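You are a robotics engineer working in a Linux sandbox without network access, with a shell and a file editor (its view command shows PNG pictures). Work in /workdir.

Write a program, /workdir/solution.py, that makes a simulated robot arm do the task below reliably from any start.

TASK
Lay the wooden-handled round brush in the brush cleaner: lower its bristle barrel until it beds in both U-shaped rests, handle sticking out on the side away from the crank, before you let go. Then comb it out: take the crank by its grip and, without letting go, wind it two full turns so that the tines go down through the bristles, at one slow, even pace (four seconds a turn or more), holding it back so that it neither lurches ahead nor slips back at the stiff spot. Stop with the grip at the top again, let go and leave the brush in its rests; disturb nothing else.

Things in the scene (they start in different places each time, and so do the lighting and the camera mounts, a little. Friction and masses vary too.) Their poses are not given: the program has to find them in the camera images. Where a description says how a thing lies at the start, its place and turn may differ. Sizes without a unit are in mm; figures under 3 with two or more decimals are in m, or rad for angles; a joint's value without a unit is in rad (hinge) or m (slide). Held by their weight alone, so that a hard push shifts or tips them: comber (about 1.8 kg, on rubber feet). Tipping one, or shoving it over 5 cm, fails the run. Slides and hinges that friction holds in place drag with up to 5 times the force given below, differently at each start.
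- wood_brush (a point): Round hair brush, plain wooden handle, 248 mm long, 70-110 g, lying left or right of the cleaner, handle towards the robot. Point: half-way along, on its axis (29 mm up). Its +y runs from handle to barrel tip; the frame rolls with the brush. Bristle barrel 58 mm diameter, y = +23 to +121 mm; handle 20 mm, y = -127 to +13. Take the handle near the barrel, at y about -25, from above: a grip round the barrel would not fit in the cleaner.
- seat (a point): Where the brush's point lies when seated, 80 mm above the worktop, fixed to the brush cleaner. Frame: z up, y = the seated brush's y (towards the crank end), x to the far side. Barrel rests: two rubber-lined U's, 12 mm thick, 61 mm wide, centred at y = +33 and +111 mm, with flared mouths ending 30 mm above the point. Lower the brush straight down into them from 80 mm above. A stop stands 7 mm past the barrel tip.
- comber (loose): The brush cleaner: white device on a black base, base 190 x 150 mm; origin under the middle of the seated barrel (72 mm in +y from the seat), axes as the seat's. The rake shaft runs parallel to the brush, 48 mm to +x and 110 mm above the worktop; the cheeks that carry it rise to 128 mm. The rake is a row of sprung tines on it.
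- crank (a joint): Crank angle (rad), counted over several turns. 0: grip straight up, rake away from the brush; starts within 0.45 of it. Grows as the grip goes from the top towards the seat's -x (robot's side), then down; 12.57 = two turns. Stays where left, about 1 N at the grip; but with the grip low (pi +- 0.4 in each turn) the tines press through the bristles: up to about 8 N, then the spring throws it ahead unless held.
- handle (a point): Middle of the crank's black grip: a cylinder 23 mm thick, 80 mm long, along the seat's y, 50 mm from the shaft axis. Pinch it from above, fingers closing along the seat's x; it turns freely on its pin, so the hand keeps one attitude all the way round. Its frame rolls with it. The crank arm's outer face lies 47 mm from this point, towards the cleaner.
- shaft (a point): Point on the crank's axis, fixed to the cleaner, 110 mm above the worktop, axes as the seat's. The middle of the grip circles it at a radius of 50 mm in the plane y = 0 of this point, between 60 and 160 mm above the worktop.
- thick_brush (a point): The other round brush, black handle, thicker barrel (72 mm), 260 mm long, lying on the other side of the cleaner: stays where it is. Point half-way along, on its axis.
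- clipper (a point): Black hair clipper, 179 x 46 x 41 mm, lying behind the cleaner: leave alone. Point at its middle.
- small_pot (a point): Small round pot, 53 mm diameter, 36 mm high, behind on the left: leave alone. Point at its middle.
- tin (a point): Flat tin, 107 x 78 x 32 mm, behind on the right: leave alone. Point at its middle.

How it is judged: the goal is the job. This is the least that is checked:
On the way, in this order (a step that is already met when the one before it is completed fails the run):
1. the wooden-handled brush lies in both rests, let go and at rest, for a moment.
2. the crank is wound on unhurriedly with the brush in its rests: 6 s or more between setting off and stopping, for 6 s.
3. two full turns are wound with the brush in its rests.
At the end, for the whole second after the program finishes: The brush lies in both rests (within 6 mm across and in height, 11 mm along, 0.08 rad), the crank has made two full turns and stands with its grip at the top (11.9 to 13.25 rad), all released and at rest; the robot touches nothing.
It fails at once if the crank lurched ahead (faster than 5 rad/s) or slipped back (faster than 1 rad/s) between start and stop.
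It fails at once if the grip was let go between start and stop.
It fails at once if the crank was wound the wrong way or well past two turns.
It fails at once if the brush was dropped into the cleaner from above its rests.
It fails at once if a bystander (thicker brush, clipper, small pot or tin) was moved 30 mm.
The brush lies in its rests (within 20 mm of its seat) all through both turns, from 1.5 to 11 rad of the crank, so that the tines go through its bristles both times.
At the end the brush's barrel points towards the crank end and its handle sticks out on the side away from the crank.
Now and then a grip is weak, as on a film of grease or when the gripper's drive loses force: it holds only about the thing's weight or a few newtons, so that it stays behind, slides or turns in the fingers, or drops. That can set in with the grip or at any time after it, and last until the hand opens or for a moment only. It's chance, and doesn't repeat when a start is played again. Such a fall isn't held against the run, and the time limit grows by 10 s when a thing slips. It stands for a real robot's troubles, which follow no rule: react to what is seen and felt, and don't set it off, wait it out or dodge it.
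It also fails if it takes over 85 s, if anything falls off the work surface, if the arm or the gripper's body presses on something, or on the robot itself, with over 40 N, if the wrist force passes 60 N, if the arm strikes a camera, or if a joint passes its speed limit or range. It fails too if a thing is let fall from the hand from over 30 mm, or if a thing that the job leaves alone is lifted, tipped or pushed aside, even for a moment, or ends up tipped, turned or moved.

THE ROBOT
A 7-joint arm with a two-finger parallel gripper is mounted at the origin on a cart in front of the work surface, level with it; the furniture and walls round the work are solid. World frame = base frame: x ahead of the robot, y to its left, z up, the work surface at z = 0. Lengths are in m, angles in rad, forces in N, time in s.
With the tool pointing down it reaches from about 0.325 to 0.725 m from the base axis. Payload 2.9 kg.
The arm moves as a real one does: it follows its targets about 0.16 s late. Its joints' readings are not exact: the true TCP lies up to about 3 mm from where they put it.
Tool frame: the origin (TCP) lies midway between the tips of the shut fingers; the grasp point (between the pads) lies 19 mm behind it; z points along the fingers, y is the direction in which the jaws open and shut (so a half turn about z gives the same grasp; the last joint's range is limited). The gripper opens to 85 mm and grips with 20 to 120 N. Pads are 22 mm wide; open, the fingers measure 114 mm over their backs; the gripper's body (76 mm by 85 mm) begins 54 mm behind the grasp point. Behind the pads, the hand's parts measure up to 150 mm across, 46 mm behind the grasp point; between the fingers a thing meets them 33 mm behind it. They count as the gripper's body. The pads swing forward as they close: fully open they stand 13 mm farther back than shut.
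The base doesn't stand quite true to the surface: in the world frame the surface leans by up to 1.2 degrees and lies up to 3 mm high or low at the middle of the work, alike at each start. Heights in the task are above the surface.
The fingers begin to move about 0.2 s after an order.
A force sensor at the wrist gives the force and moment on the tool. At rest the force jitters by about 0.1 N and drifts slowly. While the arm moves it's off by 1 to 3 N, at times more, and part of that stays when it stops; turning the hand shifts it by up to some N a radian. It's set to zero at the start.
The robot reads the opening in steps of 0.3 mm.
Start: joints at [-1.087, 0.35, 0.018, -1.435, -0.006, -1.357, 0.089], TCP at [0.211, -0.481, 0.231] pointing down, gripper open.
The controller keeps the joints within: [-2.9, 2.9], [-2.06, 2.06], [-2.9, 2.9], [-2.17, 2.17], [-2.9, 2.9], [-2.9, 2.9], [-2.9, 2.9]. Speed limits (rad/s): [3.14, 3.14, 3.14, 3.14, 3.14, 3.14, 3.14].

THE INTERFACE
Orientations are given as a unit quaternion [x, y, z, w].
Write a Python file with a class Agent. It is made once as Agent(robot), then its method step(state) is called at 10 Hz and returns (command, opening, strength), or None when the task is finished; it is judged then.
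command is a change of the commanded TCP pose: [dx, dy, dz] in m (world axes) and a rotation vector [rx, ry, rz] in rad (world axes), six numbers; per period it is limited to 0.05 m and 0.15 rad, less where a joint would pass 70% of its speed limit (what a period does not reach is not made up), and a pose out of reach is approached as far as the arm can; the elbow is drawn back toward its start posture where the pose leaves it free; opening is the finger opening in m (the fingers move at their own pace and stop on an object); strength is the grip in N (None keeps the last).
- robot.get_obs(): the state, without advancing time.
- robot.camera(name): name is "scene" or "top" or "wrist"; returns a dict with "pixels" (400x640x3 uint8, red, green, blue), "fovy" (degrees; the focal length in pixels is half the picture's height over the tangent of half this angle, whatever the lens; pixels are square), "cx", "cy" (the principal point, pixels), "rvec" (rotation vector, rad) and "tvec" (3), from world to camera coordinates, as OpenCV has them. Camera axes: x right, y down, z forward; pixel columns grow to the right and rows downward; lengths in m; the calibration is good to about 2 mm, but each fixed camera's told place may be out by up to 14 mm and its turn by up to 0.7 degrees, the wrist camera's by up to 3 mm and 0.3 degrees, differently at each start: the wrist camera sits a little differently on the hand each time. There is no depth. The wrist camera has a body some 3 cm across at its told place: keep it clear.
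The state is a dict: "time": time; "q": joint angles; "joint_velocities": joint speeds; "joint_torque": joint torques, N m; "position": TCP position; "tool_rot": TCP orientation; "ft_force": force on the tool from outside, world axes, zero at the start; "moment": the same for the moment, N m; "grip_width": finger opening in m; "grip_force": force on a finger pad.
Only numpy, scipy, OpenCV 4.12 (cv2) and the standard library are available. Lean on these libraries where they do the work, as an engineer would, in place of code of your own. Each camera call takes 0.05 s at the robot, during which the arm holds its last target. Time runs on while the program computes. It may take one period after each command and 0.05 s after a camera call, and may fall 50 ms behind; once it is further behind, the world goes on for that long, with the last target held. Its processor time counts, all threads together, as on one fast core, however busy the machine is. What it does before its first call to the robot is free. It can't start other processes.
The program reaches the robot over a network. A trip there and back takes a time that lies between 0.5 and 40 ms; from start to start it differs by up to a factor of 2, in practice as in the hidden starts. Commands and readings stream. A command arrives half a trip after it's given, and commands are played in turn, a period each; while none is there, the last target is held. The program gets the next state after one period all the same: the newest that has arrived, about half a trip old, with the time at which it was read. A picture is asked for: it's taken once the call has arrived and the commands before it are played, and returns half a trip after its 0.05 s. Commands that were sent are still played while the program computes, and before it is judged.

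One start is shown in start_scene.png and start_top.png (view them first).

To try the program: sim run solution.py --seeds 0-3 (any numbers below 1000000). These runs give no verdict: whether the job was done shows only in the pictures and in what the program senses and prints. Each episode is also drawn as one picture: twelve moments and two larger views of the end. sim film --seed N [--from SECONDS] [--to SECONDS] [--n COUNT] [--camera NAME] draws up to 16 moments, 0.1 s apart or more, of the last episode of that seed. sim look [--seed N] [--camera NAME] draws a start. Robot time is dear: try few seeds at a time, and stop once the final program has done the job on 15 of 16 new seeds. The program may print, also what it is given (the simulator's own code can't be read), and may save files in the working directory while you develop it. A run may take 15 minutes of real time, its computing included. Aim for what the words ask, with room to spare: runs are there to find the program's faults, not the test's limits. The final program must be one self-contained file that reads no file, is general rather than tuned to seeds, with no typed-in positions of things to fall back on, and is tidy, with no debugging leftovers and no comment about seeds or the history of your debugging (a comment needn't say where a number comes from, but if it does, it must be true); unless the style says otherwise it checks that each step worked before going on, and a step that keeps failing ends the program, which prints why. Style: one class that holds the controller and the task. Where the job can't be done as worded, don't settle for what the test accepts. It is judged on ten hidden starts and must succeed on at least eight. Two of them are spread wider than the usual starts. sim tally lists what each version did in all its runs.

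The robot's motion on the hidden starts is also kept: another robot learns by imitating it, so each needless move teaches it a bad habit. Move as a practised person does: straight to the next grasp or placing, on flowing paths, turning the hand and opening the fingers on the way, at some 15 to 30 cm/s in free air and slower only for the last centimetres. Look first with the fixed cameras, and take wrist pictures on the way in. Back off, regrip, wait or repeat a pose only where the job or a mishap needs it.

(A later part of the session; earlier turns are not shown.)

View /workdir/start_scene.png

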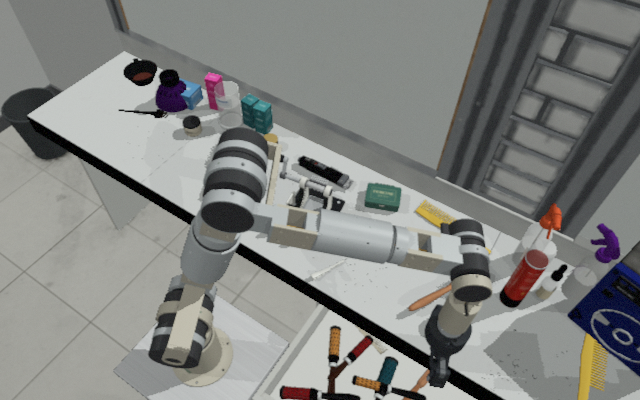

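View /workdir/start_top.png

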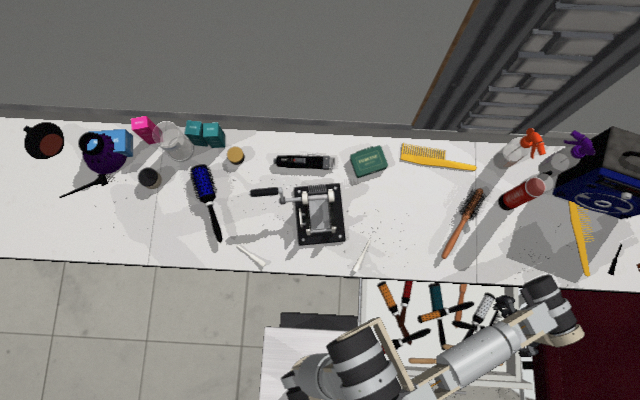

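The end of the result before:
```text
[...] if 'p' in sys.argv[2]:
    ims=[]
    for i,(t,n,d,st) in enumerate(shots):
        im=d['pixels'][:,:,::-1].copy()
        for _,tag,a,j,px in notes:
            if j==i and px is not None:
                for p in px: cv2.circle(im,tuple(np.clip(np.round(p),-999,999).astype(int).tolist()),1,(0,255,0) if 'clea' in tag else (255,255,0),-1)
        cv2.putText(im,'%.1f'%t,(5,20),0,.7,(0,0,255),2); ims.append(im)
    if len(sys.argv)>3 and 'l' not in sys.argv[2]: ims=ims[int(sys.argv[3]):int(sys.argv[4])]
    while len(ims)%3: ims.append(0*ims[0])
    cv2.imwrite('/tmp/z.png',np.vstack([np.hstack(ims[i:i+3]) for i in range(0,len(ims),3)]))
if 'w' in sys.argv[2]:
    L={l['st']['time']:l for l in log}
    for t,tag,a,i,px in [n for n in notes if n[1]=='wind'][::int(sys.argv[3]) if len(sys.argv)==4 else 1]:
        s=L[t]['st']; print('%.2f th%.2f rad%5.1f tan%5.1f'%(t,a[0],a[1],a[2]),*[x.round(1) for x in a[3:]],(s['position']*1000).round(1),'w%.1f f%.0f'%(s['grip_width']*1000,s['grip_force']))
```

```bash
cd /workdir && sed -n 676,742p solution.py; cd dev; python3 show.py -4 n | cut -c1-200; cat rp.py common.py; ls ../pics | tail; sim tally
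```

```text
    # ------------------------------------------------------------------ fitting

    def edge_strength(self, view, image, model, pose, reach):
        """The model's points, and the picture's steps across them up to reach pixels off."""
        points, normals, signs = model(apply(np.linalg.inv(pose), view.eye))
        pixels = self.project(view, apply(pose, points))
        across = unit(self.project(view, apply(pose, points + 1e-4 * normals)) - pixels)
        offsets = np.arange(-reach - 2, reach + 2.1, 0.5)
        line = pixels[:, None] + offsets[:, None] * across[:, None]
        profile = self.sample(image, line)
        steps = profile[:, 4:] - profile[:, :-4]
        if image is view.grey:
            steps /= profile[:, 4:] + profile[:, :-4] + 20      # alike in light and in shadow
        steps = np.where(signs[:, None] == 0, abs(steps), steps * signs[:, None])
        clear = self.sample(view.clear, line) > 0.99
        steps *= clear[:, 4:] & clear[:, :-4]
        return SimpleNamespace(points=points, pixels=pixels, across=across, offsets=offsets[2:-2],
                               steps=steps, profile=profile, shown=clear[:, len(offsets) // 2])

    def search(self, view, image, model, pose, shifts):
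        """The shift of the pose, of those given, that puts most of the model on edges."""
        reach = 70
        edge = self.edge_strength(view, image, model, pose, reach)
        moved = self.project(view, apply(pose, edge.points + shifts[:, None]))
        offsets = ((moved - edge.pixels) * edge.across).sum(axis=2)
        columns = np.clip(np.rint(2 * (offsets + reach + 1)).astype(int), 0, len(edge.offsets) - 1)
        steps = cv2.dilate(np.clip(edge.steps, 0, 0.5), np.ones((1, 7), np.uint8))
        return shifts[steps[np.arange(len(steps)), columns].sum(axis=1).argmax()]

    def edge_offsets(self, view, image, model, pose, reach):
        """As edge_strength, with the offset of each point's strongest step and whether it counts."""
        edge = self.edge_strength(view, image, model, pose, reach)
        rows, peak = np.arange(len(edge.steps)), edge.steps[:, 2:-2].argmax(axis=1) + 2
        around = rows[:, None], peak[:, None] + np.arange(-2, 3)
        weights = abs(edge.profile[:, 3:] - edge.profile[:, 1:-2])[around] + 1e-6
        edge.offset = np.average(edge.offsets[around[1]], axis=1, weights=weights)
        edge.good = edge.steps[rows, peak] > 0.13
        return edge

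    def fit(self, view, image, model, guess, spread, reaches, noise=1.0):
        """Lay the model on the picture's edges, from a guess that is uncertain by spread.

        Gives the pose, its new spread, and how many of the points shown agree with it.
        """
        spread, change = np.array(spread), np.zeros(6)
        for reach in reaches:
            edge = self.edge_offsets(view, image, model, nudged(guess, change * spread), reach)
            good = edge.good
            if good.sum() < 8:
                return SimpleNamespace(pose=guess, spread=spread, agree=0, shown=edge.shown.sum())
            points, across = edge.points[good], edge.across[good]
            wanted = (edge.pixels[good] * across).sum(axis=1) + edge.offset[good]

            def misses(values):
                pixels = self.project(view, apply(nudged(guess, values * spread), points))
                return (pixels * across).sum(axis=1) - wanted

            for _ in range(2):
                trust = 1 / np.hypot(1, misses(change) / (0.3 * reach * noise)) / noise
                solution = least_squares(lambda values: np.r_[trust * misses(values), values], change,
                                         method="lm", ftol=1e-3, xtol=1e-3)
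                change = solution.x
        return SimpleNamespace(
            pose=nudged(guess, change * spread), agree=(abs(misses(change)) < np.sqrt(noise)).sum(), shown=edge.shown.sum(),
            spread=spread * np.sqrt(np.diag(np.linalg.inv(solution.jac.T @ solution.jac))))

    def hide(self, view, pose, corners):
0.0 cleaner match 0.37679607 0.9903846153846154 0
0.0 brush match 0.97840685
0.0 mount [1.4473 1.1326 0.6101] 36 40
0.0 lean 0.0
1.29 brush [ 529.5 -443.    31.8  -85.2   -0.7   -0.8] 94 94 [ 98.8 -42.3 182.3  70.2   0.4 179.9]
1.74 brush [ 528.6 -443.    31.8  -85.3   -0.7   -0.8] 138 141 [ 27.2  -3.2 153.2  88.7  -0.1 179.8]
2.2 brush [ 527.9 -444.    31.7  -85.4   -0.7   -0.7] 130 133 [  29.7   -8.1   79.5   89.8   -0.6 -179.8]
3.45 brush [ 525.4 -441.6   31.6  -86.6   -0.7   -0.7] 64 70 [  23.2    0.4  -14.9   91.3    0.1 -180. ]
4.01 brush [ 523.4 -444.2   87.7  -86.9   -0.6   -2.1] 57 61 [ 23.2   0.5 -14.6  91.3   0.1 179.1]
4.01 cleaner [510.9 -90.8  -1.5 -16.    0.5  -0.9] 0 0 [ 6.  6.  3.  3.  3. 30.]
4.56 brush [ 522.3 -394.5  180.7  -75.    -0.8   -2.2] 57 60 [ 23.4   0.5 -14.8  91.3   0.1 178.8]
4.56 cleaner [510.9 -90.8  -1.5 -16.    0.5  -0.9] 0 0 [ 6.  6.  3.  3.  3. 30.]
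5.12 brush [ 518.3 -260.1  189.8  -43.     0.    -2.9] 55 60 [ 22.8   0.5 -14.2  91.3   0.1 178.1]
5.12 cleaner [529.5 -80.2  -2.  -16.    0.5  -0.9] 28 28 [1.1621 0.5662 2.4775 2.9878 2.9774 6.4439]
5.57 brush [ 514.2 -164.4  188.6  -20.1    0.4   -2.4] 53 61 [ 22.8   0.4 -14.   91.3   0.1 178.5]
5.57 cleaner [529.  -81.4  -2.5 -15.9   0.6  -0.8] 49 54 [0.213  0.4139 0.3961 2.219  1.8771 4.2216]
5.92 brush [ 512.1 -148.9  166.5  -16.1    0.2   -3. ] 54 61 [ 23.    0.6 -14.9  91.3   0.1 177.8]
5.92 cleaner [529.1 -81.8  -2.4 -16.    0.7  -0.6] 50 65 [0.1519 0.3205 0.3298 1.9238 1.3914 3.3933]
6.28 brush [ 509.6 -153.5  125.4  -14.4    0.8  -12.2] 13 73 [ 22.6   0.5  -6.3  89.3  -0.1 168.5]
6.28 brush [ 514.3 -135.8  117.4  -16.7    0.3  -13.6] 16 69 [ 41.    0.5   1.4  91.6   0.4 167.1]
6.28 brush [ 511.8 -146.6  104.6  -16.1    0.2  -23.3] 38 76 [ 30.    1.   14.4  91.    0.5 157.4]
6.28 brush [ 511.4 -147.1  101.8  -15.7    0.1  -41.4] 51 90 [ 29.5   0.9  17.2  90.7   0.6 139.3]
6.28 brush [ 509.7 -151.4   85.7  -15.3    0.2  -56.6] 49 116 [ 25.1   0.4  33.3  90.3   0.5 124.1]
7.62 brush match 0.55
7.62 brush match 0.94753766
8.13 brush [ 503.1 -168.1   28.8  -16.4    0.5   -0.9] 54 172 [-10.   -1.5 217.3  91.6  -0.3 179.4]
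8.13 brush [ 504.1 -166.    44.8  -15.9    0.5   -7.1] 106 165 [ -7.7  -1.1 201.3  91.   -0.2 173.2]
8.13 brush [ 506.2 -159.4   55.   -15.4    0.3  -27.5] 88 172 [ -0.8  -0.8 191.1  90.6  -0.1 152.8]
8.13 brush [ 503.  -169.8   45.3  -15.9    0.7   -3.8] 95 172 [-11.6  -1.2 200.8  91.   -0.4 176.6]
8.13 brush [ 501.9 -174.3   55.6  -16.     0.6    4.2] 96 172 [ -16.4   -1.1  190.5   91.2   -0.3 -175.4]
8.13 brush [ 506.1 -161.    66.8  -15.4    0.3  -29.3] 95 172 [ -2.5  -0.5 179.3  90.6  -0.1 151. ]
8.13 brush [ 498.9 -186.1   67.3  -16.1    0.9   15.4] 94 172 [ -28.6   -1.   178.9   91.3   -0.7 -164.3]
8.13 brush [ 503.8 -170.    78.4  -16.1    0.6   10.3] 129 165 [ -11.8   -0.5  167.7   91.3   -0.4 -169.4]
8.13 brush [ 503.8 -170.9   90.4  -15.6    0.3  -25. ] 92 172 [-12.8  -0.3 155.7  90.7  -0.  155.3]
8.13 brush [ 502.1 -176.9   87.7  -16.1    0.9   17.3] 108 172 [ -19.1   -0.4  158.5   91.3   -0.7 -162.4]
8.13 brush [ 503.5 -169.9   63.4  -16.1    0.6    4.6] 116 165 [ -11.8   -0.7  182.7   91.2   -0.4 -175.1]
8.13 brush [ 504.4 -166.4   57.7  -16.     0.6   -0.3] 131 165 [  -8.1   -0.8  188.4   91.2   -0.4 -180. ]
8.13 cleaner [528.9 -80.7  -2.8 -16.    0.8  -0.5] 103 106 [0.1183 0.1776 0.4457 1.825  1.2198 1.9415]
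8.13 seated [ -0.7 -17.8 -20.4   0.   -0.3   0.2]
8.13 lean -0.0
8.94 brush [ 505.7 -161.8   57.9  -16.1    0.5   -0.3] 127 163 [  -1.5   -3.   177.8   91.2   -0.4 -179.4]
9.09 brush [ 506.6 -158.7   58.2  -16.1    0.5   -0.4] 94 155 [   7.    -2.1  155.2   91.4   -0.3 -179.6]
9.55 brush [ 506.4 -160.3   58.5  -15.7    0.5   -0.4] 38 133 [  29.6   -0.8   77.4   89.4   -0.2 -179.8]
10.8 brush [ 503.2 -160.6   58.2  -16.3    0.5   -0.4] 34 70 [ 21.7  -3.1 -14.3  89.6  -0.2 179.9]
12.55 brush match 0.55
12.55 brush match 0.92792517
13.16 brush [ 499.7 -176.8   29.   -16.8    0.5   -1. ] 35 172 [-17.2   0.5 218.6  90.4  -0.2 179.6]
13.16 brush [ 503.4 -166.5   49.6  -16.8    0.5   -3.1] 115 165 [ -6.5   1.  197.9  90.4  -0.1 177.5]
13.16 brush [ 504.7 -162.5   54.6  -16.5    0.5  -27.2] 98 172 [ -2.3   1.2 192.9  90.   -0.2 153.4]
13.16 brush [ 500.7 -175.1   41.7  -16.9    0.6   -0.2] 74 172 [ -15.5    0.9  205.9   90.5   -0.2 -179.6]
13.16 brush [ 500.9 -176.    63.8  -17.     0.5    9.3] 103 172 [ -16.5    1.2  183.8   90.6   -0.2 -170.1]
13.16 brush [ 503.2 -169.4   65.3  -16.8    0.4  -23.6] 83 172 [ -9.5   1.5 182.2  90.4  -0.1 157. ]
13.16 brush [ 497.1 -188.9   65.7  -17.2    0.7   17.1] 91 172 [ -29.9    1.2  182.1   90.7   -0.4 -162.3]
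13.16 brush [ 501.1 -177.9   98.9  -17.3    0.7   26.7] 84 172 [ -18.7    1.8  148.7   90.8   -0.3 -152.7]
13.16 brush [ 498.9 -183.5   74.8  -16.9    0.4   -5.3] 68 172 [-24.4   1.4 172.9  90.5  -0.1 175.4]
13.16 brush [ 500.1 -181.5   95.7  -17.2    0.8   22.7] 92 172 [ -22.4    1.8  152.    90.8   -0.4 -156.7]
13.16 brush [ 505.  -161.8   56.9  -16.8    0.5   -3.2] 139 165 [ -1.7   1.2 190.5  90.4  -0.1 177.4]
13.16 brush [ 506.2 -158.5   66.4  -16.9    0.5   -1.2] 152 161 [  1.8   1.4 181.   90.5  -0.1 179.4]
13.16 cleaner [528.9 -80.7  -2.7 -16.    0.8  -0.5] 102 105 [0.1177 0.1776 0.4466 1.7284 1.1706 1.9239]
13.16 seated [ -1.3  -9.6 -11.6  -0.9  -0.3  -0.7]
13.16 lean -0.0
13.93 brush [ 506.7 -157.2   66.8  -16.9    0.5   -1.3] 149 158 [  3.8  -1.3 172.2  90.7  -0.6 179.7]
14.08 brush [ 507.  -157.    67.3  -17.     0.5   -1.4] 133 151 [ 11.8  -0.4 149.8  90.6  -0.4 179.7]
14.54 brush [ 506.4 -159.5   68.   -16.9    0.5   -1.5] 102 135 [ 26.5  -0.5  76.7  89.8  -0.3 179.9]
15.79 brush [ 505.9 -161.7   68.4  -17.3    0.5   -1.5] 25 68 [ 22.2  -0.7 -14.9  90.5  -0.2 180. ]
17.55 brush match 0.55
17.55 brush match 0.89585614
18.16 brush [ 500.7 -173.5   28.9  -16.8    0.5   -1. ] 34 172 [-12.6   0.3 218.5  90.4  -0.2 179.7]
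18.16 brush [ 502.9 -167.9   51.   -16.7    0.5   -1.4] 109 165 [ -6.8   0.8 196.3  90.3  -0.2 179.2]
18.16 brush [ 504.5 -164.1   51.2  -16.8    0.3  -28. ] 93 172 [ -2.8   1.3 196.1  90.4  -0.  152.6]
18.16 brush [ 499.8 -176.7   40.5  -16.6    0.5    0.4] 81 172 [ -16.     0.3  207.    90.2   -0.2 -179. ]
18.16 brush [ 501.9 -172.8   61.5  -17.     0.5    6.4] 105 165 [ -12.     1.1  185.9   90.6   -0.2 -173. ]
18.16 brush [ 501.2 -174.9   63.3  -16.5    0.5  -18.3] 68 172 [-14.2   1.1 184.1  90.1  -0.1 162.3]
18.16 brush [ 497.2 -189.1   68.9  -17.1    0.7   18.2] 90 172 [ -29.     1.2  178.7   90.7   -0.4 -161.2]
18.16 brush [ 501.1 -177.1   85.1  -17.1    0.6   17.5] 84 165 [ -16.6    1.4  162.3   90.7   -0.3 -161.9]
18.16 brush [ 499.2 -183.1   81.1  -16.7    0.4  -13. ] 67 172 [-22.8   1.4 166.4  90.3  -0.1 167.6]
18.16 brush [ 499.9 -181.5   91.6  -17.1    0.8   21.4] 90 172 [ -21.2    1.5  155.8   90.7   -0.4 -158. ]
18.16 brush [ 504.8 -162.9   56.8  -16.9    0.5   -2.6] 143 165 [ -1.6   1.1 190.5  90.5  -0.2 178. ]
18.16 brush [ 505.9 -159.4   62.9  -16.8    0.5   -2.4] 152 161 [  2.1   1.2 184.3  90.4  -0.2 178.3]
18.16 cleaner [529.  -80.8  -2.8 -16.    0.8  -0.4] 104 105 [0.1187 0.1712 0.448  1.6111 1.1623 1.8938]
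18.16 seated [ -1.3 -10.4 -15.   -0.8  -0.3  -1.9]
18.16 lean -0.0
18.88 brush [ 506.7 -156.9   63.3  -16.9    0.5   -2.4] 124 157 [  5.3  -2.9 175.   90.6  -0.8 178.7]
19.03 brush [ 506.5 -158.    63.8  -16.9    0.5   -2.5] 116 150 [ 12.9  -2.1 152.3  90.5  -0.6 179. ]
19.49 brush [ 505.9 -161.1   64.5  -16.9    0.5   -2.6] 83 135 [ 24.9  -2.2  78.1  90.   -0.5 179.7]
20.74 brush [ 504.2 -165.3   64.9  -17.     0.5   -2.6] 17 71 [  20.5   -0.7  -15.    90.1   -0.1 -179.9]
import sys; sys.path.insert(0,'/workdir')
from common import *
import solution as S
fs=sorted(glob.glob('data/run_*'))
fmt=lambda v:(np.r_[v[:3,3]*1000,Rot.from_matrix(v[:3,:3]).as_euler('ZYX',degrees=True)].round(1) if getattr(v,'shape',0)==(4,4) else v)
class Replay:
    def __init__(s,k,quiet=False):
        s.log,s.shots,s.notes=pickle.load(open(fs[k],'rb')); s.a=S.Agent(s); s.last={}
        def note(tag,*x,**kw):
            s.last[tag]=x
            if not s.quiet: print('  ',tag,*map(fmt,x))
        s.a.note=note; s.quiet=True
        s.a.state=s.shots[0][3]; s.q=[s.shots[0][2],s.shots[1][2]]; s.a.survey(); s.quiet=quiet
    def camera(s,n): return s.q.pop(0)
    def pic(s,i): s.a.state=s.shots[i][3]; s.q=[s.shots[i][2]]; return s.a.wrist_picture()
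    def tag(s,t): return [n for n in s.notes if n[1]==t]
import numpy as np, pickle, glob, cv2
from scipy.spatial.transform import Rotation as Rot
np.set_printoptions(precision=4,suppress=True,linewidth=160)
class Cam:
    def __init__(s,d):
        s.img=d['pixels']; s.f=200/np.tan(np.radians(d['fovy'])/2); s.c=np.array([d['cx'],d['cy']])
        s.R=Rot.from_rotvec(d['rvec']).as_matrix(); s.t=np.array(d['tvec']); s.o=-s.R.T@s.t
    def proj(s,P):
        q=np.asarray(P)@s.R.T+s.t; return q[...,:2]/q[...,2:]*s.f+s.c
    def ray(s,uv):
        uv=np.asarray(uv,float); d=np.concatenate([(uv-s.c)/s.f,np.ones(uv.shape[:-1]+(1,))],-1); return d@s.R
    def back(s,uv,z):
        d=s.ray(uv); return s.o+d*((z-s.o[2])/d[...,2:])
film_9_3.png
film_9_4.png
look_1.png
look_2.png
look_3.png
look_4.png
look_5.png
look_6.png
part_0_0.png
part_1_0.png
version 1, dev/probe0.py: 2 runs, on seeds 0-1; peak wrist force 0 N, highest fall 0 mm, largest shift of a thing to be left alone 0 mm
version 2, dev/probe1.py: 1 runs, on seeds 0; peak wrist force 1 N, highest fall 0 mm, largest shift of a thing to be left alone 0 mm
version 3, dev/logged.py: 1 runs, on seeds 0; peak wrist force 13 N, highest fall 3 mm, largest shift of a thing to be left alone 41 mm
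version 4, dev/logged.py: 1 runs, on seeds 0; peak wrist force 16 N, highest fall 0 mm, largest shift of a thing to be left alone 0 mm
version 5, dev/logged.py: 4 runs, on seeds 1-4; peak wrist force 17 N, highest fall 6 mm, largest shift of a thing to be left alone 0 mm
version 6, dev/logged.py: 4 runs, on seeds 1,3,5-6; peak wrist force 18 N, highest fall 0 mm, largest shift of a thing to be left alone 0 mm
version 7, dev/logged.py: 4 runs, on seeds 113,181,218,339; peak wrist force 19 N, highest fall 3 mm, largest shift of a thing to be left alone 0 mm
version 8, dev/logged.py: 2 runs, on seeds 7-8; peak wrist force 8 N, highest fall 0 mm, largest shift of a thing to be left alone 0 mm
version 9, dev/logged.py: 2 runs, on seeds 9-10; peak wrist force 8 N, highest fall 157 mm, largest shift of a thing to be left alone 4 mm
version 10, dev/logged.py: 2 runs, on seeds 0,4; peak wrist force 7 N, highest fall 74 mm, largest shift of a thing to be left alone 0 mm
version 11, dev/logged.py: 2 runs, on seeds 3,5; peak wrist force 5 N, highest fall 0 mm, largest shift of a thing to be left alone 0 mm
The program as it stands hasn't run.
```

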